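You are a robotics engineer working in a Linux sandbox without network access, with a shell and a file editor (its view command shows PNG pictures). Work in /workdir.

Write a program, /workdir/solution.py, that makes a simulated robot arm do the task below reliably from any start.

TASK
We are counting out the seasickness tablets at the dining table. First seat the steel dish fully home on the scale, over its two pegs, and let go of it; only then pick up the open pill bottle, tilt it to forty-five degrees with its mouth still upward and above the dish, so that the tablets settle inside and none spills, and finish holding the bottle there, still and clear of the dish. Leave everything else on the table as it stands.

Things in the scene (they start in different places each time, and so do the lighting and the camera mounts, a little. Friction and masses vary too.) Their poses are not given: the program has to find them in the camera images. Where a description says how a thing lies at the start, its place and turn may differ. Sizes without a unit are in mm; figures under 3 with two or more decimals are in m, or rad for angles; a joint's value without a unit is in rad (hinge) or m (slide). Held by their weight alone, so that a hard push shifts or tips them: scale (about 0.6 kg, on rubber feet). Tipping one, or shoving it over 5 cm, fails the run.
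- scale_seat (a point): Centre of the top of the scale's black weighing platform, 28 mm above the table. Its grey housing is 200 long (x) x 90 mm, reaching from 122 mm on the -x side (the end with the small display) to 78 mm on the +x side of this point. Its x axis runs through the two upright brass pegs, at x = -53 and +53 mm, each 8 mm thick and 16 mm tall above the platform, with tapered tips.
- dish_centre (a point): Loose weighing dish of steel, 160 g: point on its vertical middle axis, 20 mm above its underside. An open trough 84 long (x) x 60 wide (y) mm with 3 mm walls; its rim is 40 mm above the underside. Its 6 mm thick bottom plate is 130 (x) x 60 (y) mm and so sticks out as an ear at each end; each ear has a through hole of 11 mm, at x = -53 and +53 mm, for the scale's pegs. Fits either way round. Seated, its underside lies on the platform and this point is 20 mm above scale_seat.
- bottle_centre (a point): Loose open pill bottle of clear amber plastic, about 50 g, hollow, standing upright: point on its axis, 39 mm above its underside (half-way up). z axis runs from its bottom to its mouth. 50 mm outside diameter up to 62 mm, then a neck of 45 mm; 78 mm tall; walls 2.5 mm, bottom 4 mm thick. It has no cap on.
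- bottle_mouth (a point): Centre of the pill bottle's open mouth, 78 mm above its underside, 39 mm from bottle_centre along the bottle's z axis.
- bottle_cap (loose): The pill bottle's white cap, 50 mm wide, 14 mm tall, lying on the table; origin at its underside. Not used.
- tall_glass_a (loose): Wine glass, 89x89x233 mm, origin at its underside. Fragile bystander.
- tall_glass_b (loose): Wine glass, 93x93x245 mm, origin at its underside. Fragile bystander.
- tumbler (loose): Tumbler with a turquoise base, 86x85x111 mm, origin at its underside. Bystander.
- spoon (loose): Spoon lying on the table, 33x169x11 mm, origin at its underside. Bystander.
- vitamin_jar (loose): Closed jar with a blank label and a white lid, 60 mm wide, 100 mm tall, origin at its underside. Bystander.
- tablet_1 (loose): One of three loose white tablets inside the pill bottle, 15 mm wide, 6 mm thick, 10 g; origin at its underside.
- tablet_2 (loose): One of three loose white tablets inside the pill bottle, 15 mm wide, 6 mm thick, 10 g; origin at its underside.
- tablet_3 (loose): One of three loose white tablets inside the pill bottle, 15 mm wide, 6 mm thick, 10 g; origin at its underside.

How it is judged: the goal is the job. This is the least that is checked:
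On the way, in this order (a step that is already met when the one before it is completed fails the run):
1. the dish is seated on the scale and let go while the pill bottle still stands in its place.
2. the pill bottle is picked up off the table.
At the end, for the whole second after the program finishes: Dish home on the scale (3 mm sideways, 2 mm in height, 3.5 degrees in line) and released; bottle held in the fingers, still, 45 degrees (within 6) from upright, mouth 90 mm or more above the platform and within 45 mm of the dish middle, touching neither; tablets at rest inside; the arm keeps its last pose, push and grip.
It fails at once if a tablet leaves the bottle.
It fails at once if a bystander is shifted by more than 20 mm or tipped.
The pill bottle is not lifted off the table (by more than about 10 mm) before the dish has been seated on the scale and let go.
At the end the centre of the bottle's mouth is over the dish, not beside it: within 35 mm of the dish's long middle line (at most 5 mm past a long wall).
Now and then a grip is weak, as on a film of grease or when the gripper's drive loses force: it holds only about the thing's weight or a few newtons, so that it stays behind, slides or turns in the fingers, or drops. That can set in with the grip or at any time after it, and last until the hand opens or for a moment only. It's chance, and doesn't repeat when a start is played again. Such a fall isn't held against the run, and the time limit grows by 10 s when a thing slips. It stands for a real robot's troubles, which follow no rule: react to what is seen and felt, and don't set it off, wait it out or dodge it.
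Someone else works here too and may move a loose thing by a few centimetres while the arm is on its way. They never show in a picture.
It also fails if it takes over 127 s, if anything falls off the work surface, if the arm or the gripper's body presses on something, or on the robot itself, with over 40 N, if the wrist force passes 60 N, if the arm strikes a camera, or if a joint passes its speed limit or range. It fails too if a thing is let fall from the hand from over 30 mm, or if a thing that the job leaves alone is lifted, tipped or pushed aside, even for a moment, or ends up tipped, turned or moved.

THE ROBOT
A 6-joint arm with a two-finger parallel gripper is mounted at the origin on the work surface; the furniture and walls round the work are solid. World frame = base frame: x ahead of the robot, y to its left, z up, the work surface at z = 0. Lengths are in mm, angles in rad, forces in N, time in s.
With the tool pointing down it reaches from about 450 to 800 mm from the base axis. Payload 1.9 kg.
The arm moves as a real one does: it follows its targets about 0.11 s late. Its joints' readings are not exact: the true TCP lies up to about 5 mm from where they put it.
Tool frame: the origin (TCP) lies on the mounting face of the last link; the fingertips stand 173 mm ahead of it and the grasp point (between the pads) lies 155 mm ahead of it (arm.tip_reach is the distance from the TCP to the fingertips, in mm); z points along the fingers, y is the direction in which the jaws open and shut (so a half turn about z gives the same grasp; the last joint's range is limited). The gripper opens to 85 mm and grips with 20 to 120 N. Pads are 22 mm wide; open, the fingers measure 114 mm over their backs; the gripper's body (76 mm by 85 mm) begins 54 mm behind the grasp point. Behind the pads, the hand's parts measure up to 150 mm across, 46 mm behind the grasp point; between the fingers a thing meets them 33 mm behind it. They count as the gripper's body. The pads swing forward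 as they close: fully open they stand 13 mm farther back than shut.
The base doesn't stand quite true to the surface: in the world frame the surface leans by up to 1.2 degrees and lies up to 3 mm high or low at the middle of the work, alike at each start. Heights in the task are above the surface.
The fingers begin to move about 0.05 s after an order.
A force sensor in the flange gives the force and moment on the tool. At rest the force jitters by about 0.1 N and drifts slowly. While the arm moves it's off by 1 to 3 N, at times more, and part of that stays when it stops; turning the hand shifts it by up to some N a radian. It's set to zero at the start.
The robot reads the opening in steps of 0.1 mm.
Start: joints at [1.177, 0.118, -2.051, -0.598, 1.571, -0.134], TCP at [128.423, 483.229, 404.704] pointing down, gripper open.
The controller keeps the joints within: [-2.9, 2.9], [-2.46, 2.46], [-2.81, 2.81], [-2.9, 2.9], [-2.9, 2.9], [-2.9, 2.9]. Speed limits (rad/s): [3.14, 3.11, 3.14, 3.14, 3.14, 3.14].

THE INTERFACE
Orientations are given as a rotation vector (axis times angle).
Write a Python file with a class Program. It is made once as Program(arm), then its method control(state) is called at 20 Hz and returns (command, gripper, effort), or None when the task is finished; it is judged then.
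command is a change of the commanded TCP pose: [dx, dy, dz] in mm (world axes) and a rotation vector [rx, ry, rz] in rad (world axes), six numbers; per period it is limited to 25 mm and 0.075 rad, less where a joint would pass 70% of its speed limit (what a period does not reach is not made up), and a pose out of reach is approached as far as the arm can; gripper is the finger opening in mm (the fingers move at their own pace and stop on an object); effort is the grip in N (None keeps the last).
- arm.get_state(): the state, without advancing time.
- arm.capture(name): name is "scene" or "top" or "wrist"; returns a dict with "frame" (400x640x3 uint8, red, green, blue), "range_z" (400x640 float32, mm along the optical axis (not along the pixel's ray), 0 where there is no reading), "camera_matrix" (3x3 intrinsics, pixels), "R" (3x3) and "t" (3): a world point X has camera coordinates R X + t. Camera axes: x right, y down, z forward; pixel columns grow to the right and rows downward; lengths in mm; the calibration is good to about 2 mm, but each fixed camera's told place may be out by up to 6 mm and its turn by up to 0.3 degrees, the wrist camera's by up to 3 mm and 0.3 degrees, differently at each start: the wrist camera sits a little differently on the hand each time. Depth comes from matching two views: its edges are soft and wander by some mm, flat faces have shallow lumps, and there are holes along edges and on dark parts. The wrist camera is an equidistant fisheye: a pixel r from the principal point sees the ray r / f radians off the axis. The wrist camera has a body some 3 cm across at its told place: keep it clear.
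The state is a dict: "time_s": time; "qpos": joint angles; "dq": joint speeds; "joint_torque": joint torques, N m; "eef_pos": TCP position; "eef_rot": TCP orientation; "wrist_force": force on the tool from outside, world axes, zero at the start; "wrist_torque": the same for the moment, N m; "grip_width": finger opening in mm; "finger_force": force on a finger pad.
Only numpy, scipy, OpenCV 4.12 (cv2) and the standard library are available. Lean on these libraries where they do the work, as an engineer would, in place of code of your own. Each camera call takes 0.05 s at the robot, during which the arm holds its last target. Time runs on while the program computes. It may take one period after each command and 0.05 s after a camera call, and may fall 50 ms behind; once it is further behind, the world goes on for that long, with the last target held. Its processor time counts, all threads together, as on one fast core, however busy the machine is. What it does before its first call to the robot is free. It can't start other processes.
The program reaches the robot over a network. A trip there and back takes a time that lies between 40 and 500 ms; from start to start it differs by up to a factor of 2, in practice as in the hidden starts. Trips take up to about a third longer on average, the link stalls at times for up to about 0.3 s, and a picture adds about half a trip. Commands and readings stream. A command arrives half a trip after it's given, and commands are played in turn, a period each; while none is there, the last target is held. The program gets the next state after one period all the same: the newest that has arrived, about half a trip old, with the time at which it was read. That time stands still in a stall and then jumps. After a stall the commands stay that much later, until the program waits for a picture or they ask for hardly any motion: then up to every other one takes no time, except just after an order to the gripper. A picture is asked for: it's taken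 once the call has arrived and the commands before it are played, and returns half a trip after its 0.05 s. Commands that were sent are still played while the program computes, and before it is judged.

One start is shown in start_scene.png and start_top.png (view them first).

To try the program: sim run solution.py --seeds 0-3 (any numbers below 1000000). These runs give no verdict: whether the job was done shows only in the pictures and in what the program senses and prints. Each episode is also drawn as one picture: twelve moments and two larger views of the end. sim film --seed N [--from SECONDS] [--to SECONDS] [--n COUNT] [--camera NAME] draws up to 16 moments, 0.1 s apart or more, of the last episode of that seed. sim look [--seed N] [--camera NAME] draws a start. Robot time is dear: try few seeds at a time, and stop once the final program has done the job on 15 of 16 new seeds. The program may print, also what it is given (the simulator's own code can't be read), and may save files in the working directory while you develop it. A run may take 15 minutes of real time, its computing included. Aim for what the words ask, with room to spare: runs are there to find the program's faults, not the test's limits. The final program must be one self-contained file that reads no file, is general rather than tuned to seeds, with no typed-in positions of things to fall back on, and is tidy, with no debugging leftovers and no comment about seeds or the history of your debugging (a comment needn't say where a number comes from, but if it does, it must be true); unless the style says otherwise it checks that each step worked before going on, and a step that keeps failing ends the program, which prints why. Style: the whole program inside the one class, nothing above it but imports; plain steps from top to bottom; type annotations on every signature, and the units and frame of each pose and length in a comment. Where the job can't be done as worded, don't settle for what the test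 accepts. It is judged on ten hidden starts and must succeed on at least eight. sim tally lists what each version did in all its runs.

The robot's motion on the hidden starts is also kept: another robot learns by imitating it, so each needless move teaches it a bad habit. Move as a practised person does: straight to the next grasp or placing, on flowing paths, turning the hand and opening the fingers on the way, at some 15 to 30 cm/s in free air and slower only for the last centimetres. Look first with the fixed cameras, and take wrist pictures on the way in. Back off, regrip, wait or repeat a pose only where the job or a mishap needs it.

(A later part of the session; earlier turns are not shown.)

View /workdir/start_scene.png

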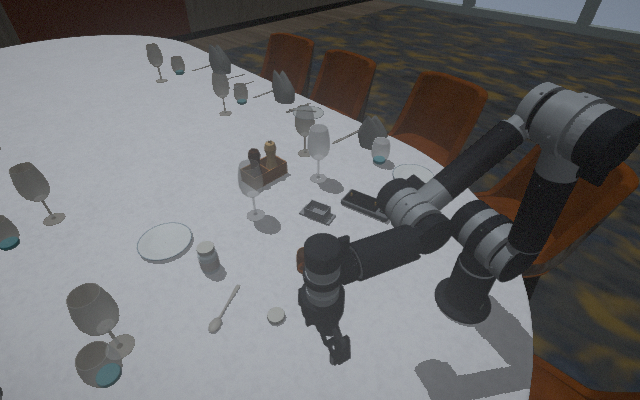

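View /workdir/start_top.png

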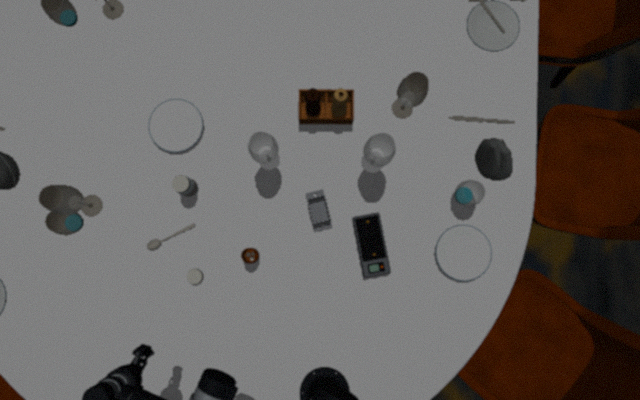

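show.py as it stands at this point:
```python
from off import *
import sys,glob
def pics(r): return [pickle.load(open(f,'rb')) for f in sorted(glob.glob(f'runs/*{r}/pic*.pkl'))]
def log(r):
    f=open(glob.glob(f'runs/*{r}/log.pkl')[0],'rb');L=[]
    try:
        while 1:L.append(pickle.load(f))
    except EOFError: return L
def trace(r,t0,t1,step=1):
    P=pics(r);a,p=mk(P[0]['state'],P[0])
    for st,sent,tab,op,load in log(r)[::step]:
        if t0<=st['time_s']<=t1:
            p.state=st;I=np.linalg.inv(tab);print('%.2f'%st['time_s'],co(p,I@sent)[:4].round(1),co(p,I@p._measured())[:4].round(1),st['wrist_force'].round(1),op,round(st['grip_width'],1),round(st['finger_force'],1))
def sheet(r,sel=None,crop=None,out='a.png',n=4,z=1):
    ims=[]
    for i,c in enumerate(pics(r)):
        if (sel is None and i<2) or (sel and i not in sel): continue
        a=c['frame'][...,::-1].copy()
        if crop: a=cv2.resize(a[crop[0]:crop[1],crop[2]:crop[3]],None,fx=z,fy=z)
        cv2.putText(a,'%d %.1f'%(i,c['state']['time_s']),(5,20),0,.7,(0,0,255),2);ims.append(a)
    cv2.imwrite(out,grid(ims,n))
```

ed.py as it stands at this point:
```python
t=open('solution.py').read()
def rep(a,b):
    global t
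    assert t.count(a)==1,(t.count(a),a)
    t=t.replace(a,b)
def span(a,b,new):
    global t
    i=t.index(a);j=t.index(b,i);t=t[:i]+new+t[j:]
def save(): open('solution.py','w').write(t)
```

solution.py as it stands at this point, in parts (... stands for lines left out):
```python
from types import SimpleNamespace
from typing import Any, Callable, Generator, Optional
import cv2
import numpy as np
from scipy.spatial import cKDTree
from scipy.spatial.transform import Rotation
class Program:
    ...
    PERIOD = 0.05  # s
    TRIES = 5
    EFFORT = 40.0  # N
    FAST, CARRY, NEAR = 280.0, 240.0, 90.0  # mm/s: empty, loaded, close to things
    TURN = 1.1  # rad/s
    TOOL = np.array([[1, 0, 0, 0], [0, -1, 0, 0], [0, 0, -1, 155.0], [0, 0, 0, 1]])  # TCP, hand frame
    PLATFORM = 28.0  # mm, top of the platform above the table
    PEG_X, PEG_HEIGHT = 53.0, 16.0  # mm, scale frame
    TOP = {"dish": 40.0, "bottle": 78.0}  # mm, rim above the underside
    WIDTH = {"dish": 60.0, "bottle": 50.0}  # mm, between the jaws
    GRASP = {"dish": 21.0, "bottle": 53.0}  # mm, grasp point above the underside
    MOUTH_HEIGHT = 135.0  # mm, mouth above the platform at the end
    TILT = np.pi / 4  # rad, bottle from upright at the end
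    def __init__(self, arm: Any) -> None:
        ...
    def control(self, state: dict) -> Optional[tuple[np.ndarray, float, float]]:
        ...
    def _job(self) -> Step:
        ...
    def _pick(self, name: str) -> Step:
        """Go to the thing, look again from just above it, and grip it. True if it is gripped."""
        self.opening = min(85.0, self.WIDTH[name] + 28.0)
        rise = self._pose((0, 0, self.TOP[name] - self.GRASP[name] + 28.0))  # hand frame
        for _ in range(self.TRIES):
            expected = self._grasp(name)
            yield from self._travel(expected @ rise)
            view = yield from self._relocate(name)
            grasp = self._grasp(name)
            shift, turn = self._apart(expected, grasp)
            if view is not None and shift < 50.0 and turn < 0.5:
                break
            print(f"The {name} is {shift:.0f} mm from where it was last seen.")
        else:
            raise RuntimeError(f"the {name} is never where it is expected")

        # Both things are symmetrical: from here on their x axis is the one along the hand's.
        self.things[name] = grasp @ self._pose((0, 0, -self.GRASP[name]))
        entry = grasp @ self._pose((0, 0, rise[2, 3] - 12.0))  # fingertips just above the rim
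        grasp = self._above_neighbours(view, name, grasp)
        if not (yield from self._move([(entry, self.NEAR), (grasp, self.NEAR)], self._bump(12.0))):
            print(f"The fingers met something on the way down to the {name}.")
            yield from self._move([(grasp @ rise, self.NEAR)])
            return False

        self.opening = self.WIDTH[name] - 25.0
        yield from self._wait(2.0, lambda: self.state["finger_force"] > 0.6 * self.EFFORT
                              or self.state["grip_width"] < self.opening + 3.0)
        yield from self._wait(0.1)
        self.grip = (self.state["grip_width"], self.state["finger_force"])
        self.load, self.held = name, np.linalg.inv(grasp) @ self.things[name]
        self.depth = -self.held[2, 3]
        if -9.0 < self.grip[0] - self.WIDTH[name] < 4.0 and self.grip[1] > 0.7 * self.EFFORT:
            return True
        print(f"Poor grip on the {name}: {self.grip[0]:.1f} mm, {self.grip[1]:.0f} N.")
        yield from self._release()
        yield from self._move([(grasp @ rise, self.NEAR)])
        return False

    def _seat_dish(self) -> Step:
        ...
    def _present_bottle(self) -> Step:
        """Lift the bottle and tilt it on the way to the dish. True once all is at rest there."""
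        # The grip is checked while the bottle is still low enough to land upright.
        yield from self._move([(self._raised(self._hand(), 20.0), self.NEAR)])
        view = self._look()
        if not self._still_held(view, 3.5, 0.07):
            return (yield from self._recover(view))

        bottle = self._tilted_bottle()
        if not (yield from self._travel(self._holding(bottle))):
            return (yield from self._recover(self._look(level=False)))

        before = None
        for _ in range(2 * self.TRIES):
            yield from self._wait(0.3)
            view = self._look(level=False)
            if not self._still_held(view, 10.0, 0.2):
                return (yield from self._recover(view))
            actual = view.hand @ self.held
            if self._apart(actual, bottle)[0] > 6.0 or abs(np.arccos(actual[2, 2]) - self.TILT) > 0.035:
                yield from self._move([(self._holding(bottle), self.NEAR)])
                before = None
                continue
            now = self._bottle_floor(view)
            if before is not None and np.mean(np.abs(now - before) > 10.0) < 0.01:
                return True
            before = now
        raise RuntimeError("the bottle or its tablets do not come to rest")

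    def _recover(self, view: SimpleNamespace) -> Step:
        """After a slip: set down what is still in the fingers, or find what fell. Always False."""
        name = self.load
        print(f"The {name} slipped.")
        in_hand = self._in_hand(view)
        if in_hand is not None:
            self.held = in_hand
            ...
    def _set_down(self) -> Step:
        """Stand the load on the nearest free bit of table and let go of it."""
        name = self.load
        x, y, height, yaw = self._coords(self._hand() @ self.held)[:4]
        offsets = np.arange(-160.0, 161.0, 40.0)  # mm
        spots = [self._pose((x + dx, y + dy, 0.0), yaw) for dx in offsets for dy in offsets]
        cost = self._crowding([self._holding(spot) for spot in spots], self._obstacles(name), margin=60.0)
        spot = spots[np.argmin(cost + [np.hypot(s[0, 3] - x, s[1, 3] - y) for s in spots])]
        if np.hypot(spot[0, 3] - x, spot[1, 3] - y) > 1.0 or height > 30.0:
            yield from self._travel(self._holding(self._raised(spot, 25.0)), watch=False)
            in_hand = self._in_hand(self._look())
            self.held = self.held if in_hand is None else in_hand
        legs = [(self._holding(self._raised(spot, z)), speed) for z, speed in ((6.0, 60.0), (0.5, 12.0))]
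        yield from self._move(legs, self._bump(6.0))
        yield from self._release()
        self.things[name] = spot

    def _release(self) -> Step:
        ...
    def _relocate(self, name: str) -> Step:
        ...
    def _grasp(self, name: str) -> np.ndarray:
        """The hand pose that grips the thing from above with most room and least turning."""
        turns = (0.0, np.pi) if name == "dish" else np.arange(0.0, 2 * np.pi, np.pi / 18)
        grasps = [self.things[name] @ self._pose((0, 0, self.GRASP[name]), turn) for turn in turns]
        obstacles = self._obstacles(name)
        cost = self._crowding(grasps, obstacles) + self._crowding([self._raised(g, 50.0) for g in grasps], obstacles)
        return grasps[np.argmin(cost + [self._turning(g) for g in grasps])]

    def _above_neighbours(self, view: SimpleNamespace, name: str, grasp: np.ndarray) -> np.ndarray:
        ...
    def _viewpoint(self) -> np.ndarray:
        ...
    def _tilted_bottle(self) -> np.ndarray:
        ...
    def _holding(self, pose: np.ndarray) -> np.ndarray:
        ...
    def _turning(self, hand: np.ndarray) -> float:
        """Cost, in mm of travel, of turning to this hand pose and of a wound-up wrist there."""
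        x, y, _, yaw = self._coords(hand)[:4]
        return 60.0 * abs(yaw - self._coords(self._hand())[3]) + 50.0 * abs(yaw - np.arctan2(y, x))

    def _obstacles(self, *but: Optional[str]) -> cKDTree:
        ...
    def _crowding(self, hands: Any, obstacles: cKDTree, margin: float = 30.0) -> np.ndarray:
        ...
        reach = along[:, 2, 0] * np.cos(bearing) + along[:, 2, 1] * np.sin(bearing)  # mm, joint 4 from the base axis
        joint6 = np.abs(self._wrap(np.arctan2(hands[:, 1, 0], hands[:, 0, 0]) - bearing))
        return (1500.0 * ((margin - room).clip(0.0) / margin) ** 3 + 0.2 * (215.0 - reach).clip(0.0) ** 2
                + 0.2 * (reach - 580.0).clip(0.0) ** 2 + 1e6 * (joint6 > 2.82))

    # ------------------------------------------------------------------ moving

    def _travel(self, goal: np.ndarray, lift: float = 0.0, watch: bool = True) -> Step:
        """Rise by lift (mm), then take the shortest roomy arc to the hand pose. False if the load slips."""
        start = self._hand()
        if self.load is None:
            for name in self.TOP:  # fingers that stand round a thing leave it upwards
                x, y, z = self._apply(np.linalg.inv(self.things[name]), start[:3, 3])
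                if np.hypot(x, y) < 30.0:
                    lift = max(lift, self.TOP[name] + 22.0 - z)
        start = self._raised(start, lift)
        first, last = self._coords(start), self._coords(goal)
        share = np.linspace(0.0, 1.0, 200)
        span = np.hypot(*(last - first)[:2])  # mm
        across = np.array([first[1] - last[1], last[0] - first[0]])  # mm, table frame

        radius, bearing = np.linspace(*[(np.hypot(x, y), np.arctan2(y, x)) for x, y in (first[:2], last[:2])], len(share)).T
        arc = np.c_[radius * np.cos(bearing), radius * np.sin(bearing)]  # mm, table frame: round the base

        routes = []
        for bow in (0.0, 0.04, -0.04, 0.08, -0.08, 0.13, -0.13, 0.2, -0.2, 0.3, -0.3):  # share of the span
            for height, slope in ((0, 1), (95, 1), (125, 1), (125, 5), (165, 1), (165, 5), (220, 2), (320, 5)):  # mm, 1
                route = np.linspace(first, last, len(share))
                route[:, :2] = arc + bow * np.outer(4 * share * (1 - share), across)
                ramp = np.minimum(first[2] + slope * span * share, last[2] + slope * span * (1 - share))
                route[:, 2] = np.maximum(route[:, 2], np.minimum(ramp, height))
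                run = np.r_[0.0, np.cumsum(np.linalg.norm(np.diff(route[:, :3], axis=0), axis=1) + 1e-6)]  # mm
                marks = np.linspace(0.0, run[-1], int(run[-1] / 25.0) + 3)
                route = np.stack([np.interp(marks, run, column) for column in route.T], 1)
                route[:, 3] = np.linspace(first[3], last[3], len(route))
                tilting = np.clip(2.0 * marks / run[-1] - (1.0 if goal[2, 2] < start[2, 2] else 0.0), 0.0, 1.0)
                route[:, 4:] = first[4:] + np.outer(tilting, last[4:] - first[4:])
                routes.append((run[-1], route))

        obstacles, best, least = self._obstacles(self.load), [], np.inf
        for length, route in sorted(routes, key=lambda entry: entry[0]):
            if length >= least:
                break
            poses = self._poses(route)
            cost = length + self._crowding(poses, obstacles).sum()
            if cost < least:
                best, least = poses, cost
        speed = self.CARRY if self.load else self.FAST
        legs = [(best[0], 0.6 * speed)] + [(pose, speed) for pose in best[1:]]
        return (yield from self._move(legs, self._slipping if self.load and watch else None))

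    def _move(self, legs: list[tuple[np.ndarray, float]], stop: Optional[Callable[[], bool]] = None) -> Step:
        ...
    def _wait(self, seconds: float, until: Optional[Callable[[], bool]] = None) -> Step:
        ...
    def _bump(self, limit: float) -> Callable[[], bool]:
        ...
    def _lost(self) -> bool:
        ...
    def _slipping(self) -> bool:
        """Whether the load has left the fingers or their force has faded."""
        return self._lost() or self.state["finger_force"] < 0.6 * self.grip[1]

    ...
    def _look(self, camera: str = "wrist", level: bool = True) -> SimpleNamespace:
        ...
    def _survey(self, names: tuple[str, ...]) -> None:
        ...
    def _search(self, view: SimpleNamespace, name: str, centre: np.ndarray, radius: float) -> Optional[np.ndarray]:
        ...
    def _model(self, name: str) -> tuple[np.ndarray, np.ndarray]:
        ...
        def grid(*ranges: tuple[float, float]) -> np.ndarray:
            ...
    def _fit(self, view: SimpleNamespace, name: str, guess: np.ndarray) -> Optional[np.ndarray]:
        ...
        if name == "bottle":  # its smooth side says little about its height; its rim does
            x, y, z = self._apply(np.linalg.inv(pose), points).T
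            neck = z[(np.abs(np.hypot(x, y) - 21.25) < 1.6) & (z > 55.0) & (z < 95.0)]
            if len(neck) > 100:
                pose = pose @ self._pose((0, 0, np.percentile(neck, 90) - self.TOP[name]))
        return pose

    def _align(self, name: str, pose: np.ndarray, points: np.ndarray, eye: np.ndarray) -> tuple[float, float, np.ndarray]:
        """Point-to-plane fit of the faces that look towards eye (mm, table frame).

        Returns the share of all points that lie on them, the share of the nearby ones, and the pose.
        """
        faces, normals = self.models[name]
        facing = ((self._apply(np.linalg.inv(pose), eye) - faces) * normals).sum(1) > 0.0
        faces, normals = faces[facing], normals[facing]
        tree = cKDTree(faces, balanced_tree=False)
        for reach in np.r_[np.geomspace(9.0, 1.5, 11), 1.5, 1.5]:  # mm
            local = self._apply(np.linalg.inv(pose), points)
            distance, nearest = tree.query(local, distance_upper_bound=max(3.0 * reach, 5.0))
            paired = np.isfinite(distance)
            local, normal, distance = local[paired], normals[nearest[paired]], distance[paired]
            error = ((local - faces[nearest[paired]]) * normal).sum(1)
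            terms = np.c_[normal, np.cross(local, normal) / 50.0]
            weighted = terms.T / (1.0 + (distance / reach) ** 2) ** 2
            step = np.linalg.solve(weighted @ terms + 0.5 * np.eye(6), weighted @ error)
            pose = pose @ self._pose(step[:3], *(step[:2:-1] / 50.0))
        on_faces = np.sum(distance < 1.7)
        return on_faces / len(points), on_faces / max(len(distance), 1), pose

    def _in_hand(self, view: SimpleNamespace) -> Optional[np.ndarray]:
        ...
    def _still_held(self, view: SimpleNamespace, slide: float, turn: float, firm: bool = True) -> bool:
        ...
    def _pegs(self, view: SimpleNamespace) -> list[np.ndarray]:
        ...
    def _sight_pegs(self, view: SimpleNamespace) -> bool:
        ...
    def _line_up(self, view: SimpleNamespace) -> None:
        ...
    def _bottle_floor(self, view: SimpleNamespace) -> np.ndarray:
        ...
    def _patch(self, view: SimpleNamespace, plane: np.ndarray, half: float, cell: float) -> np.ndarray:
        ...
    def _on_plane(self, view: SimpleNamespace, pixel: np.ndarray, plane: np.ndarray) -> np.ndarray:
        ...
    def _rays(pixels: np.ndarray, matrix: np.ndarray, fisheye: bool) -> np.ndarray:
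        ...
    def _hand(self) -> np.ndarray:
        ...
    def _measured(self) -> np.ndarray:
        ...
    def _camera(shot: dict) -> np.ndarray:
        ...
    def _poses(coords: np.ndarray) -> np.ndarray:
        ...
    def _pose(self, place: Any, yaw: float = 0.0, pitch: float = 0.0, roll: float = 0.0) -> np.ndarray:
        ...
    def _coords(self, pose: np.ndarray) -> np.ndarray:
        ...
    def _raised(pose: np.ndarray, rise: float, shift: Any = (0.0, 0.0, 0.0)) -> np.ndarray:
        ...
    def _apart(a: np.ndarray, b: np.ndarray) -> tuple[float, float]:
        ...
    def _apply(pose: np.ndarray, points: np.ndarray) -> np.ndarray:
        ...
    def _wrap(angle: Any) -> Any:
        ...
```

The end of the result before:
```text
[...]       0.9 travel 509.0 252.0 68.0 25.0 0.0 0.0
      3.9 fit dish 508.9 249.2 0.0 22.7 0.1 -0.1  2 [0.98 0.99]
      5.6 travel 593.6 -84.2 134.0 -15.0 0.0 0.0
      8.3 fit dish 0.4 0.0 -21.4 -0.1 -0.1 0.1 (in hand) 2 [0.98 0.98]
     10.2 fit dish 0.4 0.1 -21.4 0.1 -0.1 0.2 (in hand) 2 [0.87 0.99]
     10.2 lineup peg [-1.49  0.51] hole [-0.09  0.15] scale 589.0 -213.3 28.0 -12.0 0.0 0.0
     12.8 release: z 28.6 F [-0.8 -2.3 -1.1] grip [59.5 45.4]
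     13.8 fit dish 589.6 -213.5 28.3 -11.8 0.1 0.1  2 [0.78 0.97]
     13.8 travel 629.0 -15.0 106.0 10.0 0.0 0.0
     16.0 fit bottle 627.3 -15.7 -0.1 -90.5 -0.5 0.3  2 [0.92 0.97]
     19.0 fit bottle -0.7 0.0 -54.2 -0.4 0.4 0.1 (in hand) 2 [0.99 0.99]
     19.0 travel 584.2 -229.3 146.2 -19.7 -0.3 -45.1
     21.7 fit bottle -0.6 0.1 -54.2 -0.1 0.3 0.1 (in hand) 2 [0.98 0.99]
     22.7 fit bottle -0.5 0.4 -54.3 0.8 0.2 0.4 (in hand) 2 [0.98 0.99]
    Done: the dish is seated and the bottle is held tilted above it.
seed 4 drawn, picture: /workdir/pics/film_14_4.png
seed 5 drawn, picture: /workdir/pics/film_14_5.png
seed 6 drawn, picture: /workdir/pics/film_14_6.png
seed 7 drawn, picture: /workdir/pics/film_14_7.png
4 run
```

```bash
cd /workdir; python3 -c "
from show import *
trace('_1628',21.3,28.9,2);trace('_1628',31,35.6,2)
sheet('_1628',[7,8,9,10,11,12,13,14,15,16,17],(150,370,170,420),n=6,z=1.3)"
```

View /workdir/a.png

```text
21.51 [552.7 196.   76.  -10.1] [553.1 198.4  73.5 -10.1] [ 2.9 -1.6 -1.3] 25.0 46.0 41.0
21.62 [551.4 187.4  84.3 -10.2] [553.2 198.4  73.6 -10.1] [ 3.2 -1.7 -1.2] 25.0 46.0 41.0
21.72 [549.3 173.   98.5 -10.3] [553.3 198.4  73.6 -10.1] [ 3.1 -1.4 -0.9] 25.0 46.0 41.0
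21.81 [546.8 156.1 115.  -10.4] [553.3 198.4  73.7 -10.1] [ 3.  -1.3 -1. ] 25.0 46.0 41.0
21.92 [544.3 139.  131.7 -10.6] [553.3 198.4  73.7 -10.1] [ 3.2 -1.5 -1.1] 25.0 46.0 41.0
22.01 [541.6 121.5 147.4 -10.7] [553.3 198.4  73.7 -10.1] [ 3.1 -1.5 -1.4] 25.0 46.0 41.0
22.12 [538.7 102.2 158.8 -10.8] [553.9 197.2  75.8 -10.1] [ 3.3 -0.3 -1.9] 25.0 46.0 41.0
22.19 [535.4  80.5 164.  -11. ] [553.9 193.1  80.4 -10. ] [ 3.6 -0.4 -1.4] 25.0 46.0 41.0
22.31 [531.9  57.1 165.  -11.1] [551.4 179.5  93.3 -10.2] [ 3.2 -0.6 -2.1] 25.0 46.0 41.0
22.41 [528.3  33.4 165.  -11.3] [549.4 163.7 109.4 -10.3] [ 3.5 -1.  -0.2] 25.0 46.0 41.0
22.50 [524.7   9.7 165.  -11.4] [547.5 149.  124.3 -10.5] [ 2.4 -2.  -1. ] 25.0 46.0 41.0
22.62 [521.2 -14.1 165.  -11.6] [544.6 129.  143.2 -10.6] [ 2.7 -1.1 -0.7] 25.0 46.0 41.0
22.71 [517.7 -37.8 165.  -11.7] [542.4 112.1 156.3 -10.8] [ 2.9 -0.5 -0.4] 25.0 46.0 41.0
22.82 [514.3 -61.6 164.9 -11.8] [539.2  90.2 165.8 -10.9] [ 2.7 -1.  -0.4] 25.0 46.0 41.0
22.91 [511.1 -85.  163.6 -12. ] [535.9  69.3 168.2 -11.1] [ 2.2 -0.9 -0.5] 25.0 46.0 41.0
23.02 [ 508.3 -106.2  158.7  -12.1] [531.6  43.3 167.9 -11.3] [ 3.6 -1.3 -1.8] 25.0 46.0 41.0
23.10 [ 506.4 -120.9  151.5  -12.2] [528.5  23.3 167.6 -11.4] [ 3.6 -1.7 -1.9] 25.0 46.0 41.0
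23.21 [ 505.5 -127.5  146.4  -12.3] [524.8  -2.3 168.3 -11.6] [ 2.   0.3 -1.3] 25.0 46.0 41.0
23.32 [ 505.4 -128.9  145.   -12.3] [521.6 -27.8 170.6 -11.7] [ 2.3  1.  -2. ] 25.0 46.0 41.0
23.39 [ 505.4 -128.9  145.   -12.3] [518.8 -45.5 170.5 -11.8] [ 4.3  0.9 -0.7] 25.0 46.0 41.0
23.50 [ 505.4 -128.9  145.   -12.3] [514.2 -71.  168.9 -11.9] [ 3.4  2.2 -1.9] 25.0 46.0 41.0
23.62 [ 505.4 -128.9  145.   -12.3] [511.  -97.1 165.7 -12.1] [ 1.7  0.4 -2.2] 25.0 44.9 36.9
23.72 [ 505.4 -129.   145.1  -12.3] [ 508.5 -114.6  158.8  -12.1] [ 2.1  1.  -3.7] 25.0 45.4 21.6
24.73 [ 505.2 -130.2  146.3  -12.3] [ 505.5 -129.2  145.6  -12.3] [ 3.7  1.5 -2.9] 25.0 45.4 21.0
24.82 [ 504.8 -134.2  150.2  -12.3] [ 505.5 -129.2  145.6  -12.3] [ 3.7  1.6 -3.3] 25.0 45.4 21.0
24.92 [ 504.1 -141.3  156.   -12.2] [ 505.5 -129.2  145.5  -12.3] [ 3.4  1.7 -3.3] 25.0 45.4 21.0
25.03 [ 503.3 -150.3  160.7  -12.2] [ 505.5 -129.2  145.5  -12.3] [ 3.6  1.5 -3.1] 25.0 45.4 21.0
25.12 [ 502.4 -159.7  161.5  -12.2] [ 505.5 -129.2  145.5  -12.3] [ 3.5  1.7 -2.9] 25.0 45.4 21.0
25.23 [ 501.7 -168.8  158.1  -12.1] [ 505.5 -129.2  145.6  -12.3] [ 3.7  1.4 -3.4] 25.0 45.4 21.0
25.32 [ 501.1 -177.4  151.6  -12. ] [ 505.4 -129.2  145.1  -12.2] [ 3.7  2.  -3.6] 25.0 45.4 21.0
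25.43 [ 500.5 -186.7  142.8  -12. ] [ 504.7 -130.9  145.7  -12.1] [ 4.   2.7 -4.1] 25.0 45.4 21.0
25.52 [ 499.8 -198.8  130.9  -11.9] [ 504.2 -135.8  150.1  -12. ] [ 3.6  2.2 -3.3] 25.0 45.4 21.0
25.62 [ 499.1 -214.1  115.7  -11.8] [ 503.6 -144.3  156.1  -12.1] [ 3.4  1.1 -2. ] 25.0 45.4 21.0
25.73 [ 498.5 -230.1  100.   -11.8] [ 502.3 -154.2  159.1  -12. ] [ 3.6  0.7 -1. ] 25.0 45.4 21.0
25.82 [ 498.1 -241.9   88.4  -11.7] [ 501.1 -162.7  157.9  -12. ] [ 3.4 -0.  -0.6] 25.0 45.4 20.5
25.91 [ 498.  -247.2   83.2  -11.6] [ 500.4 -170.   153.9  -12. ] [ 2.9 -0.1 -2. ] 25.0 44.4 47.3
26.02 [ 497.9 -248.2   82.3  -11.6] [ 500.3 -180.7  148.   -12. ] [ 2.8 -1.   0.2] 25.0 44.4 47.3
26.12 [ 497.5 -248.6   82.9  -11.6] [ 499.2 -192.6  139.6  -11.9] [ 2.1 -0.9  0.6] 25.0 44.4 47.3
27.05 [ 497.5 -248.6   82.   -11.6] [ 497.8 -248.4   84.   -11.6] [ 3.3 -1.4 -1.3] 25.0 44.4 47.3
27.17 [ 497.6 -248.5   79.   -11.6] [ 497.8 -248.6   84.   -11.6] [ 2.9 -1.4 -1. ] 25.0 44.4 47.3
27.26 [ 497.8 -248.4   74.   -11.6] [ 497.7 -248.6   83.7  -11.6] [ 3.  -1.7 -0.8] 25.0 44.4 47.3
27.37 [ 498.  -248.2   69.1  -11.6] [ 497.6 -248.6   83.5  -11.6] [ 2.9 -1.3 -1.2] 25.0 44.4 47.3
27.48 [ 498.1 -248.1   65.9  -11.6] [ 497.6 -248.6   83.5  -11.6] [ 2.8 -1.5 -1.3] 25.0 44.4 47.3
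27.57 [ 498.1 -248.1   64.2  -11.6] [ 497.7 -248.6   83.4  -11.6] [ 3.1 -1.5 -1. ] 25.0 44.4 47.3
27.67 [ 498.1 -248.1   63.   -11.6] [ 497.7 -248.7   82.9  -11.6] [ 2.7 -1.5 -0.5] 25.0 44.4 47.3
27.76 [ 498.1 -248.1   61.8  -11.6] [ 497.9 -248.8   81.3  -11.6] [ 3.1 -1.7 -0.5] 25.0 44.4 47.3
27.88 [ 498.1 -248.1   61.1  -11.6] [ 497.5 -249.7   76.3  -11.7] [ 3.2 -1.6 -1.3] 25.0 44.4 47.3
27.98 [ 498.1 -248.1   60.7  -11.6] [ 497.1 -250.2   70.9  -11.8] [ 3.6 -1.  -0.7] 25.0 44.4 47.3
28.05 [ 498.1 -248.1   60.7  -11.6] [ 497.2 -249.8   67.6  -11.8] [ 2.8 -1.2 -0.5] 25.0 44.4 47.3
28.18 [ 498.1 -248.1   60.7  -11.6] [ 497.7 -249.    64.8  -11.7] [ 3.  -1.  -1.3] 68.0 44.4 47.3
28.27 [ 498.1 -248.1   60.7  -11.6] [ 498.1 -248.6   63.9  -11.7] [ 3.4 -1.2 -0.9] 68.0 44.4 47.3
28.36 [ 498.1 -248.1   60.7  -11.6] [ 498.3 -248.4   63.1  -11.7] [ 3.3 -1.4 -0.6] 68.0 44.4 47.3
28.48 [ 498.1 -248.1   60.7  -11.6] [ 498.4 -248.3   62.1  -11.6] [ 3.  -1.2 -0.9] 68.0 44.4 47.3
28.57 [ 498.1 -248.1   60.7  -11.6] [ 498.5 -248.3   61.6  -11.6] [ 3.  -1.5 -0.6] 68.0 44.4 47.3
28.67 [ 498.1 -248.1   60.7  -11.6] [ 498.5 -248.2   61.4  -11.6] [ 2.7 -1.2 -0.6] 68.0 44.4 47.3
28.76 [ 498.1 -248.1   60.7  -11.6] [ 498.6 -248.3   61.5  -11.6] [ 3.  -1.4  0.4] 68.0 56.4 0.0
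28.87 [ 498.1 -248.1   61.6  -11.6] [ 498.6 -248.3   61.5  -11.6] [ 3.2 -1.6  0.5] 78.0 67.9 0.0
31.07 [ 495.3 -249.7   61.8  -19.1] [ 495.2 -249.4  106.5  -11.7] [ 3.2 -1.8  0.2] 78.0 78.0 0.0
31.17 [ 495.3 -249.7   56.   -19.1] [ 495.9 -249.8  107.   -13. ] [ 3.  -1.7  0.8] 78.0 78.0 0.0
31.27 [ 495.3 -249.7   53.5  -19.1] [ 496.4 -250.1  103.6  -15. ] [ 2.6 -2.4  0.5] 78.0 78.0 0.0
31.37 [ 495.3 -249.7   53.1  -19.1] [ 496.4 -250.1   96.1  -17.3] [ 4.1 -2.7  0.6] 78.0 78.0 0.0
31.46 [ 495.3 -249.7   53.1  -19.1] [ 496.3 -249.9   87.4  -18.5] [ 3.4 -2.2  0.3] 25.0 78.0 0.0
31.57 [ 495.3 -249.7   53.1  -19.1] [ 495.9 -249.7   75.4  -19. ] [ 2.7 -2.2 -0.4] 25.0 78.0 0.0
31.67 [ 495.3 -249.7   53.1  -19.1] [ 495.6 -249.7   66.6  -19. ] [ 2.9 -2.6 -1. ] 25.0 78.0 0.0
31.77 [ 495.3 -249.7   53.1  -19.1] [ 495.3 -249.6   58.9  -19.1] [ 3.1 -2.6 -0.4] 25.0 78.0 0.0
31.87 [ 495.3 -249.7   53.1  -19.1] [ 495.2 -249.6   54.6  -19.1] [ 3.  -1.8 -0.1] 25.0 78.0 0.0
31.97 [ 495.3 -249.7   53.1  -19.1] [ 495.3 -249.7   53.6  -19.1] [ 3.6 -1.4  0.2] 25.0 78.0 0.0
32.06 [ 495.3 -249.7   53.1  -19.1] [ 495.4 -249.8   53.8  -19.1] [ 3.1 -1.6  0.4] 25.0 66.5 0.0
32.17 [ 495.3 -249.7   53.1  -19.1] [ 495.5 -249.8   53.8  -19.1] [ 3.5 -1.3  1.2] 25.0 49.4 0.3
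32.27 [ 495.3 -249.7   53.1  -19.1] [ 495.8 -250.2   54.3  -19.1] [ 3.  -1.5  3.4] 25.0 45.9 41.0
32.37 [ 495.3 -249.7   53.6  -19.1] [ 495.8 -250.2   54.3  -19.1] [ 2.8 -1.4  3.2] 25.0 44.9 45.6
32.48 [ 495.3 -249.7   56.4  -19.1] [ 495.7 -250.1   54.2  -19.1] [ 2.8 -1.7  0.2] 25.0 46.0 8.5
32.56 [ 495.3 -249.7   62.3  -19.1] [ 495.7 -250.1   54.2  -19.1] [ 3.3 -1.6  0. ] 25.0 46.0 7.9
32.67 [ 495.3 -249.7   68.6  -19.1] [ 495.7 -250.1   54.2  -19.1] [ 3.1 -1.8  0.4] 25.0 46.1 7.8
32.77 [ 495.3 -249.7   72.2  -19.1] [ 495.8 -250.2   54.2  -19.1] [ 3.3 -1.4  0.4] 25.0 46.1 7.8
32.87 [ 495.3 -249.7   73.1  -19.1] [ 495.7 -250.1   54.2  -19.1] [ 3.6 -2.3  1.2] 25.0 46.1 7.7
32.98 [ 495.3 -249.7   73.1  -19.1] [ 495.5 -249.9   53.8  -19.1] [ 3.5 -2.   1.8] 25.0 46.1 7.8
34.03 [ 495.3 -249.7   73.9  -19.1] [ 495.2 -249.8   73.4  -19.1] [ 3.  -1.7 -0.5] 25.0 44.9 7.7
34.12 [ 495.2 -249.7   75.8  -19.1] [ 495.2 -249.9   73.5  -19.1] [ 3.3 -1.6 -0.5] 25.0 44.8 7.8
34.21 [ 495.2 -249.8   77.2  -19.1] [ 495.2 -249.9   73.5  -19.1] [ 3.2 -1.7 -0.8] 25.0 44.8 7.8
34.32 [ 495.2 -249.8   77.   -19.1] [ 495.3 -249.9   73.5  -19.1] [ 3.  -1.9 -0.4] 25.0 44.8 7.8
34.42 [ 495.2 -249.8   75.9  -19.1] [ 495.3 -249.9   73.5  -19.1] [ 3.  -1.5 -0.7] 25.0 44.8 7.8
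34.52 [ 495.2 -249.8   74.8  -19.1] [ 495.3 -249.9   73.5  -19.1] [ 3.  -1.6 -0.7] 25.0 44.8 7.8
34.63 [ 495.2 -249.8   73.9  -19.1] [ 495.2 -249.8   73.6  -19.1] [ 3.2 -1.7 -0.9] 25.0 44.8 7.7
34.73 [ 495.2 -249.8   73.5  -19.1] [ 495.  -249.8   74.8  -19.1] [ 3.1 -1.7 -0.7] 25.0 44.8 7.8
34.83 [ 495.2 -249.8   73.4  -19.1] [ 495.2 -249.9   76.9  -19.1] [ 3.3 -2.2 -0.3] 25.0 44.6 7.8
34.93 [ 495.2 -249.8   73.4  -19.1] [ 495.5 -249.9   78.   -19.1] [ 2.9 -1.5 -1.5] 68.0 43.4 43.0
35.02 [ 495.2 -249.8   73.4  -19.1] [ 495.6 -249.8   78.   -19.1] [ 3.2 -2.1 -1.2] 68.0 43.4 43.0
35.13 [ 495.2 -249.8   73.4  -19.1] [ 495.8 -249.8   77.7  -19.1] [ 1.6 -0.2  7. ] 68.0 43.4 44.1
35.23 [ 495.2 -249.8   73.4  -19.1] [ 496.4 -250.2   77.6  -19.1] [ 0.4  0.2 14.1] 68.0 43.4 45.0
35.33 [ 495.2 -249.8   73.4  -19.1] [ 496.8 -250.4   77.6  -19.1] [ 0.4  0.1 16. ] 68.0 43.4 45.2
35.42 [ 495.2 -249.8   73.4  -19.1] [ 497.  -250.5   77.6  -19.1] [ 0.   0.4 16.7] 68.0 43.4 45.3
35.53 [ 495.2 -249.8   73.4  -19.1] [ 496.7 -250.4   76.9  -19.1] [ 3.2 -1.2 -0. ] 68.0 50.5 0.0
```

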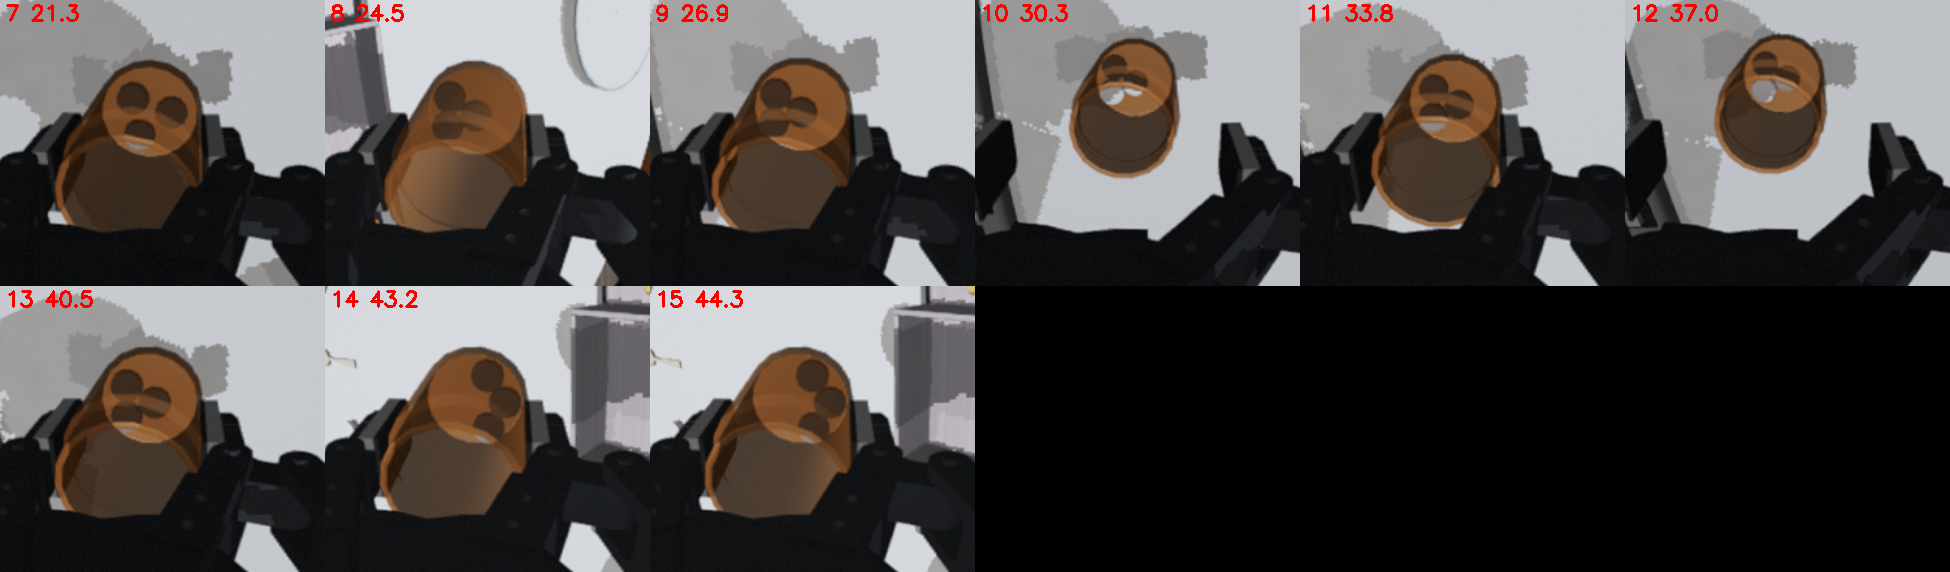

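```bash
cd /workdir; python3 - <<'E'
from ed import *
rep("< 0.6 * self.grip[1]","< 0.75 * self.grip[1]")
span('''        yield from self._wait(2.0, lambda: self.state["finger_force"]''','''        self.grip = (self.state["grip''','''        yield from self._wait(2.5, lambda: self.state["finger_force"] > 2.0 or self.state["grip_width"] < self.opening + 3.0)
        touched = self.state["time_s"]
        yield from self._wait(1.0, lambda: self.state["time_s"] > touched + 0.12)
''')
rep('''        legs = [(self._holding(self._raised(spot, z)), speed) for z, speed in ((6.0, 60.0), (0.5, 12.0))]
        yield from self._move(legs, self._bump(6.0))
''','''        height = (self._hand() @ self.held)[2, 3]
        legs = [(self._holding(self._raised(spot, z)), speed) for z, speed in ((6.0, 60.0), (0.0, 12.0)) if height > z + 2.0]
        if legs:
            yield from self._move(legs, self._bump(6.0))
''')
rep('''        spot = spots[np.argmin(cost + [np.hypot(s[0, 3] - x, s[1, 3] - y) for s in spots])]
''','''        cost += [np.hypot(s[0, 3] - x, s[1, 3] - y) for s in spots]
        from_here = np.hypot(*(self.things[name][:2, 3] - (x, y))) < 15.0 and self.things[name][2, 3] < 5.0
        spot = self._pose((x, y, 0.0), yaw) if from_here else spots[np.argmin(cost)]
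''')
rep('''"""Stand the load on the nearest free bit of table and let go of it."""''','''"""Stand the load back in its place if it is still above it, else on the nearest free table, and let go."""''')
rep("return 60.0 * abs(yaw - self._coords(self._hand())[3]) + 50.0 *","return 45.0 * abs(yaw - self._coords(self._hand())[3]) + 60.0 *")
rep('''        turns = (0.0, np.pi) if name == "dish" else np.arange(0.0, 2 * np.pi, np.pi / 18)
''','''        present = self._coords(self._hand())[3] - self._coords(self.things[name])[3]
        turns = (0.0, np.pi) if name == "dish" else present + np.arange(0.0, 2 * np.pi, np.pi / 12)
''')
rep("((0, 1), (95, 1)","((65, 1), (95, 1)")
span("        before = None\n        for _ in range(2","        raise RuntimeError(\"the bottle or",'''        before = None
        for _ in range(2 * self.TRIES):
            yield from self._wait(0.3 if before is None else 0.1)
            view, held = self._look(level=False), self.held
            if not self._still_held(view, 10.0, 0.2) or (before is not None and abs(self.held - held)[2, 3] > 0.8):
                return (yield from self._recover(view))
            actual = view.hand @ self.held
            if self._apart(actual, bottle)[0] > 8.0 or abs(np.arccos(actual[2, 2]) - self.TILT) > 0.035:
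                yield from self._move([(self._holding(bottle), self.NEAR)])
                before = None
                continue
            now = self._bottle_floor(view)
            if before is not None and np.mean(np.abs(now - before) > 10.0) < 0.01:
                return True
            before = now
''')
save()
t=open('devtail.py').read()
i=t.index("    def _travel");j=t.index("    def _align")
t=t[:i]+'''    def _move(s,legs,stop=None):
        g=super()._move(legs,stop);H=[]
        try:
            while True: c=next(g);H.append(s._hand());yield c
        except StopIteration as e:
            if H:
                ob=cKDTree(s.clutter[s.clutter[:,2]>60]);c=_room(s,H[::2],ob)
                if len(legs)>3 or c<25: s.say('  moved to',s.co(H[-1]),'zmax %.0f'%max(h[2,3] for h in H),'room %.0f'%c,'' if e.value else 'STOPPED')
            return e.value
'''+t[j:]+'''
class _Spy:
    def __init__(s,t): s.t=t
    def query(s,c,**k): s.d=s.t.query(c,distance_upper_bound=130)[0];return s.d,0
def _room(s,H,ob):
    sp=_Spy(ob);s._crowding(H,sp);n=sp.d.shape[1]
    r=[45]*4+[24]+[12,13,19,20]*2+{None:[],'bottle':[28,28],'dish':[10,10,18,18,18,18,10,10]}[s.load]+[45,50,60]
    return min((sp.d-r).min(),99)
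'''
open('devtail.py','w').write(t)
E
cat > fault.py <<'E'

_Dev=Program
class Program(_Dev):
    n=0;k=0
    def control(s,state):
        r=super().control(state)
        if r is None: return r
        if s.load=='dish' and s.k==0:
            h=s._hand();d=np.linalg.norm(h[:2,3]-s.things['scale'][:2,3])
            if s.n==0 and h[2,3]<30 and h[2,3]>22.5: s.k=12;s.n=1;s.say('FAULT stay behind')
            elif s.n==1 and d<27 and h[2,3]<78: s.k=8;s.n=2;s.say('FAULT drop on scale')
        if s.k>0:
            s.k-=1;return r[0],70.,r[2]
        return r
E
cat solution.py devtail.py fault.py > devf.py; sim run devf.py --seeds 8,13
```

```text
seed 8: ran (28.74 s, 1.23 s of it while the program computed)
  peaks (forces smoothed over 0.04 s; joint_speed as a share of its limit): {'wrist_N': 52.64, 'joint_speed': 0.32}; upsets: ['dish was moved 16 mm at 5.0 s']
  printed:
    /workdir/runs/17992147410_1751
      1.0 survey {'scale': '509.3 -84.3 28.0 15.0 0.0 0.0', 'dish': '377.0 -270.0 0.0 -20.0 0.0 0.0', 'bottle': '530.0 177.0 0.0 -90.0 0.0 0.0'}
      5.2   moved to 377.0 -270.0 68.0 -20.0 0.0 0.0 zmax 230 room 99 
      5.9 fit dish 388.1 -256.3 -0.1 -20.8 -0.1 -0.0  2 [0.98 0.98]
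      8.1 FAULT stay behind
      8.5   moved to 427.9 -241.8 64.4 -8.3 -0.0 -0.0 zmax 64 room 99 STOPPED
      9.1 fit dish -13.8 -6.4 -54.7 -0.8 -0.0 -0.0 (in hand) 3 [0.99 0.99]
    The dish slipped.
      9.1 fit dish -13.8 -6.4 -54.7 -0.8 -0.0 -0.0 (in hand) 3 [0.99 0.99]
      9.1 release: z 44.5 F [-1.2  5.9  0.3] grip [59.5 43.9]
     10.6   moved to 388.3 -256.4 150.0 -20.8 0.0 0.0 zmax 150 room 99 
     11.2 fit dish 393.4 -252.4 -0.1 -14.5 0.0 -0.0  2 [0.98 0.98]
     12.1   moved to 393.4 -252.3 67.9 -14.5 0.0 -0.0 zmax 149 room 99 
     12.6 fit dish 393.6 -251.8 -0.1 -14.7 0.1 -0.0  2 [0.98 0.99]
     15.7   moved to 512.6 -212.8 99.0 15.0 0.0 0.0 zmax 99 room 99 
     16.2 fit dish -0.0 0.2 -21.7 -0.1 0.0 0.0 (in hand) 2 [0.99 0.99]
     17.2 FAULT drop on scale
     18.1 fit dish 1.4 -4.5 -37.8 -1.7 9.8 0.1 (in hand) 2 [0.9  0.98]
     18.1 lineup peg [1.02 0.95] hole [-0.4   0.26] scale 515.1 -85.9 28.0 13.6 0.0 0.0
    The dish stopped 15 mm above the platform.
     21.6 fit dish 2.4 -0.0 -37.7 -2.1 10.2 0.0 (in hand) 2 [0.9  0.99]
     21.6 lineup peg [0. 0.] hole [0.04 0.29] scale 515.1 -85.9 28.0 13.6 0.0 0.0
    The dish stopped 16 mm above the platform.
     24.9 fit dish 2.4 0.1 -37.7 -2.2 10.2 0.1 (in hand) 2 [0.94 0.99]
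     24.9 lineup peg [0. 0.] hole [0.03 0.28] scale 515.1 -85.9 28.0 13.6 0.0 0.0
    The dish stopped 16 mm above the platform.
    Giving up: the dish keeps catching on the pegs.
seed 13: stopped at 23.21 s: the force at the wrist passed 60 N (23.21 s, 0.58 s of it while the program computed)
  peaks (forces smoothed over 0.04 s; joint_speed as a share of its limit): {'wrist_N': 60.35, 'joint_speed': 0.35}; upsets: ['dish was moved 32 mm at 2.9 s']
  printed:
    /workdir/runs/17992147410_1752
      1.1 survey {'scale': '557.7 -102.8 28.0 -10.0 0.0 0.0', 'dish': '467.0 135.0 0.0 -50.0 0.0 0.0', 'bottle': '686.0 114.0 0.0 -90.0 0.0 0.0'}
      3.5   moved to 467.0 135.0 68.0 130.0 0.0 0.0 zmax 240 room 99 
      4.2 fit dish 451.9 107.1 -0.1 -48.4 0.1 0.1  2 [0.98 0.98]
      6.4 FAULT stay behind
      6.9   moved to 460.7 99.3 52.8 115.1 -0.0 -0.1 zmax 53 room 99 STOPPED
      7.5 fit dish 3.8 0.8 -49.0 9.9 0.1 0.1 (in hand) 3 [0.98 0.98]
    The dish slipped.
      7.5 fit dish 3.9 0.8 -49.0 9.8 0.1 0.2 (in hand) 2 [0.99 0.99]
      8.3 release: z 4.9 F [-6.9 -4.8 26.5] grip [59.5 44.4]
     10.3 fit dish 468.7 116.3 -0.1 -46.6 0.1 0.0  2 [0.98 0.99]
     15.1   moved to 549.8 25.5 99.0 -10.0 0.0 0.0 zmax 99 room 99 
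     15.7 fit dish 0.2 -2.3 -21.9 0.2 0.1 0.1 (in hand) 2 [0.98 0.98]
     16.7 FAULT drop on scale
     17.7 fit dish 1.5 2.4 -37.7 1.4 9.8 -0.2 (in hand) 2 [0.81 0.98]
     17.7 lineup peg [-1.43  0.12] hole [-0.29  0.08] scale 557.4 -108.8 28.0 -10.6 0.0 0.0
    The dish stopped 19 mm above the platform.
     20.8 fit dish -0.3 -2.2 -40.8 -0.1 10.5 0.2 (in hand) 2 [0.94 0.98]
     20.8 lineup peg [0. 0.] hole [-0.01  0.05] scale 557.4 -108.8 28.0 -10.6 0.0 0.0
    The dish stopped 15 mm above the platform.
seed 8 drawn, picture: /workdir/pics/film_16_8.png
seed 13 drawn, picture: /workdir/pics/film_16_13.png
2 run
```

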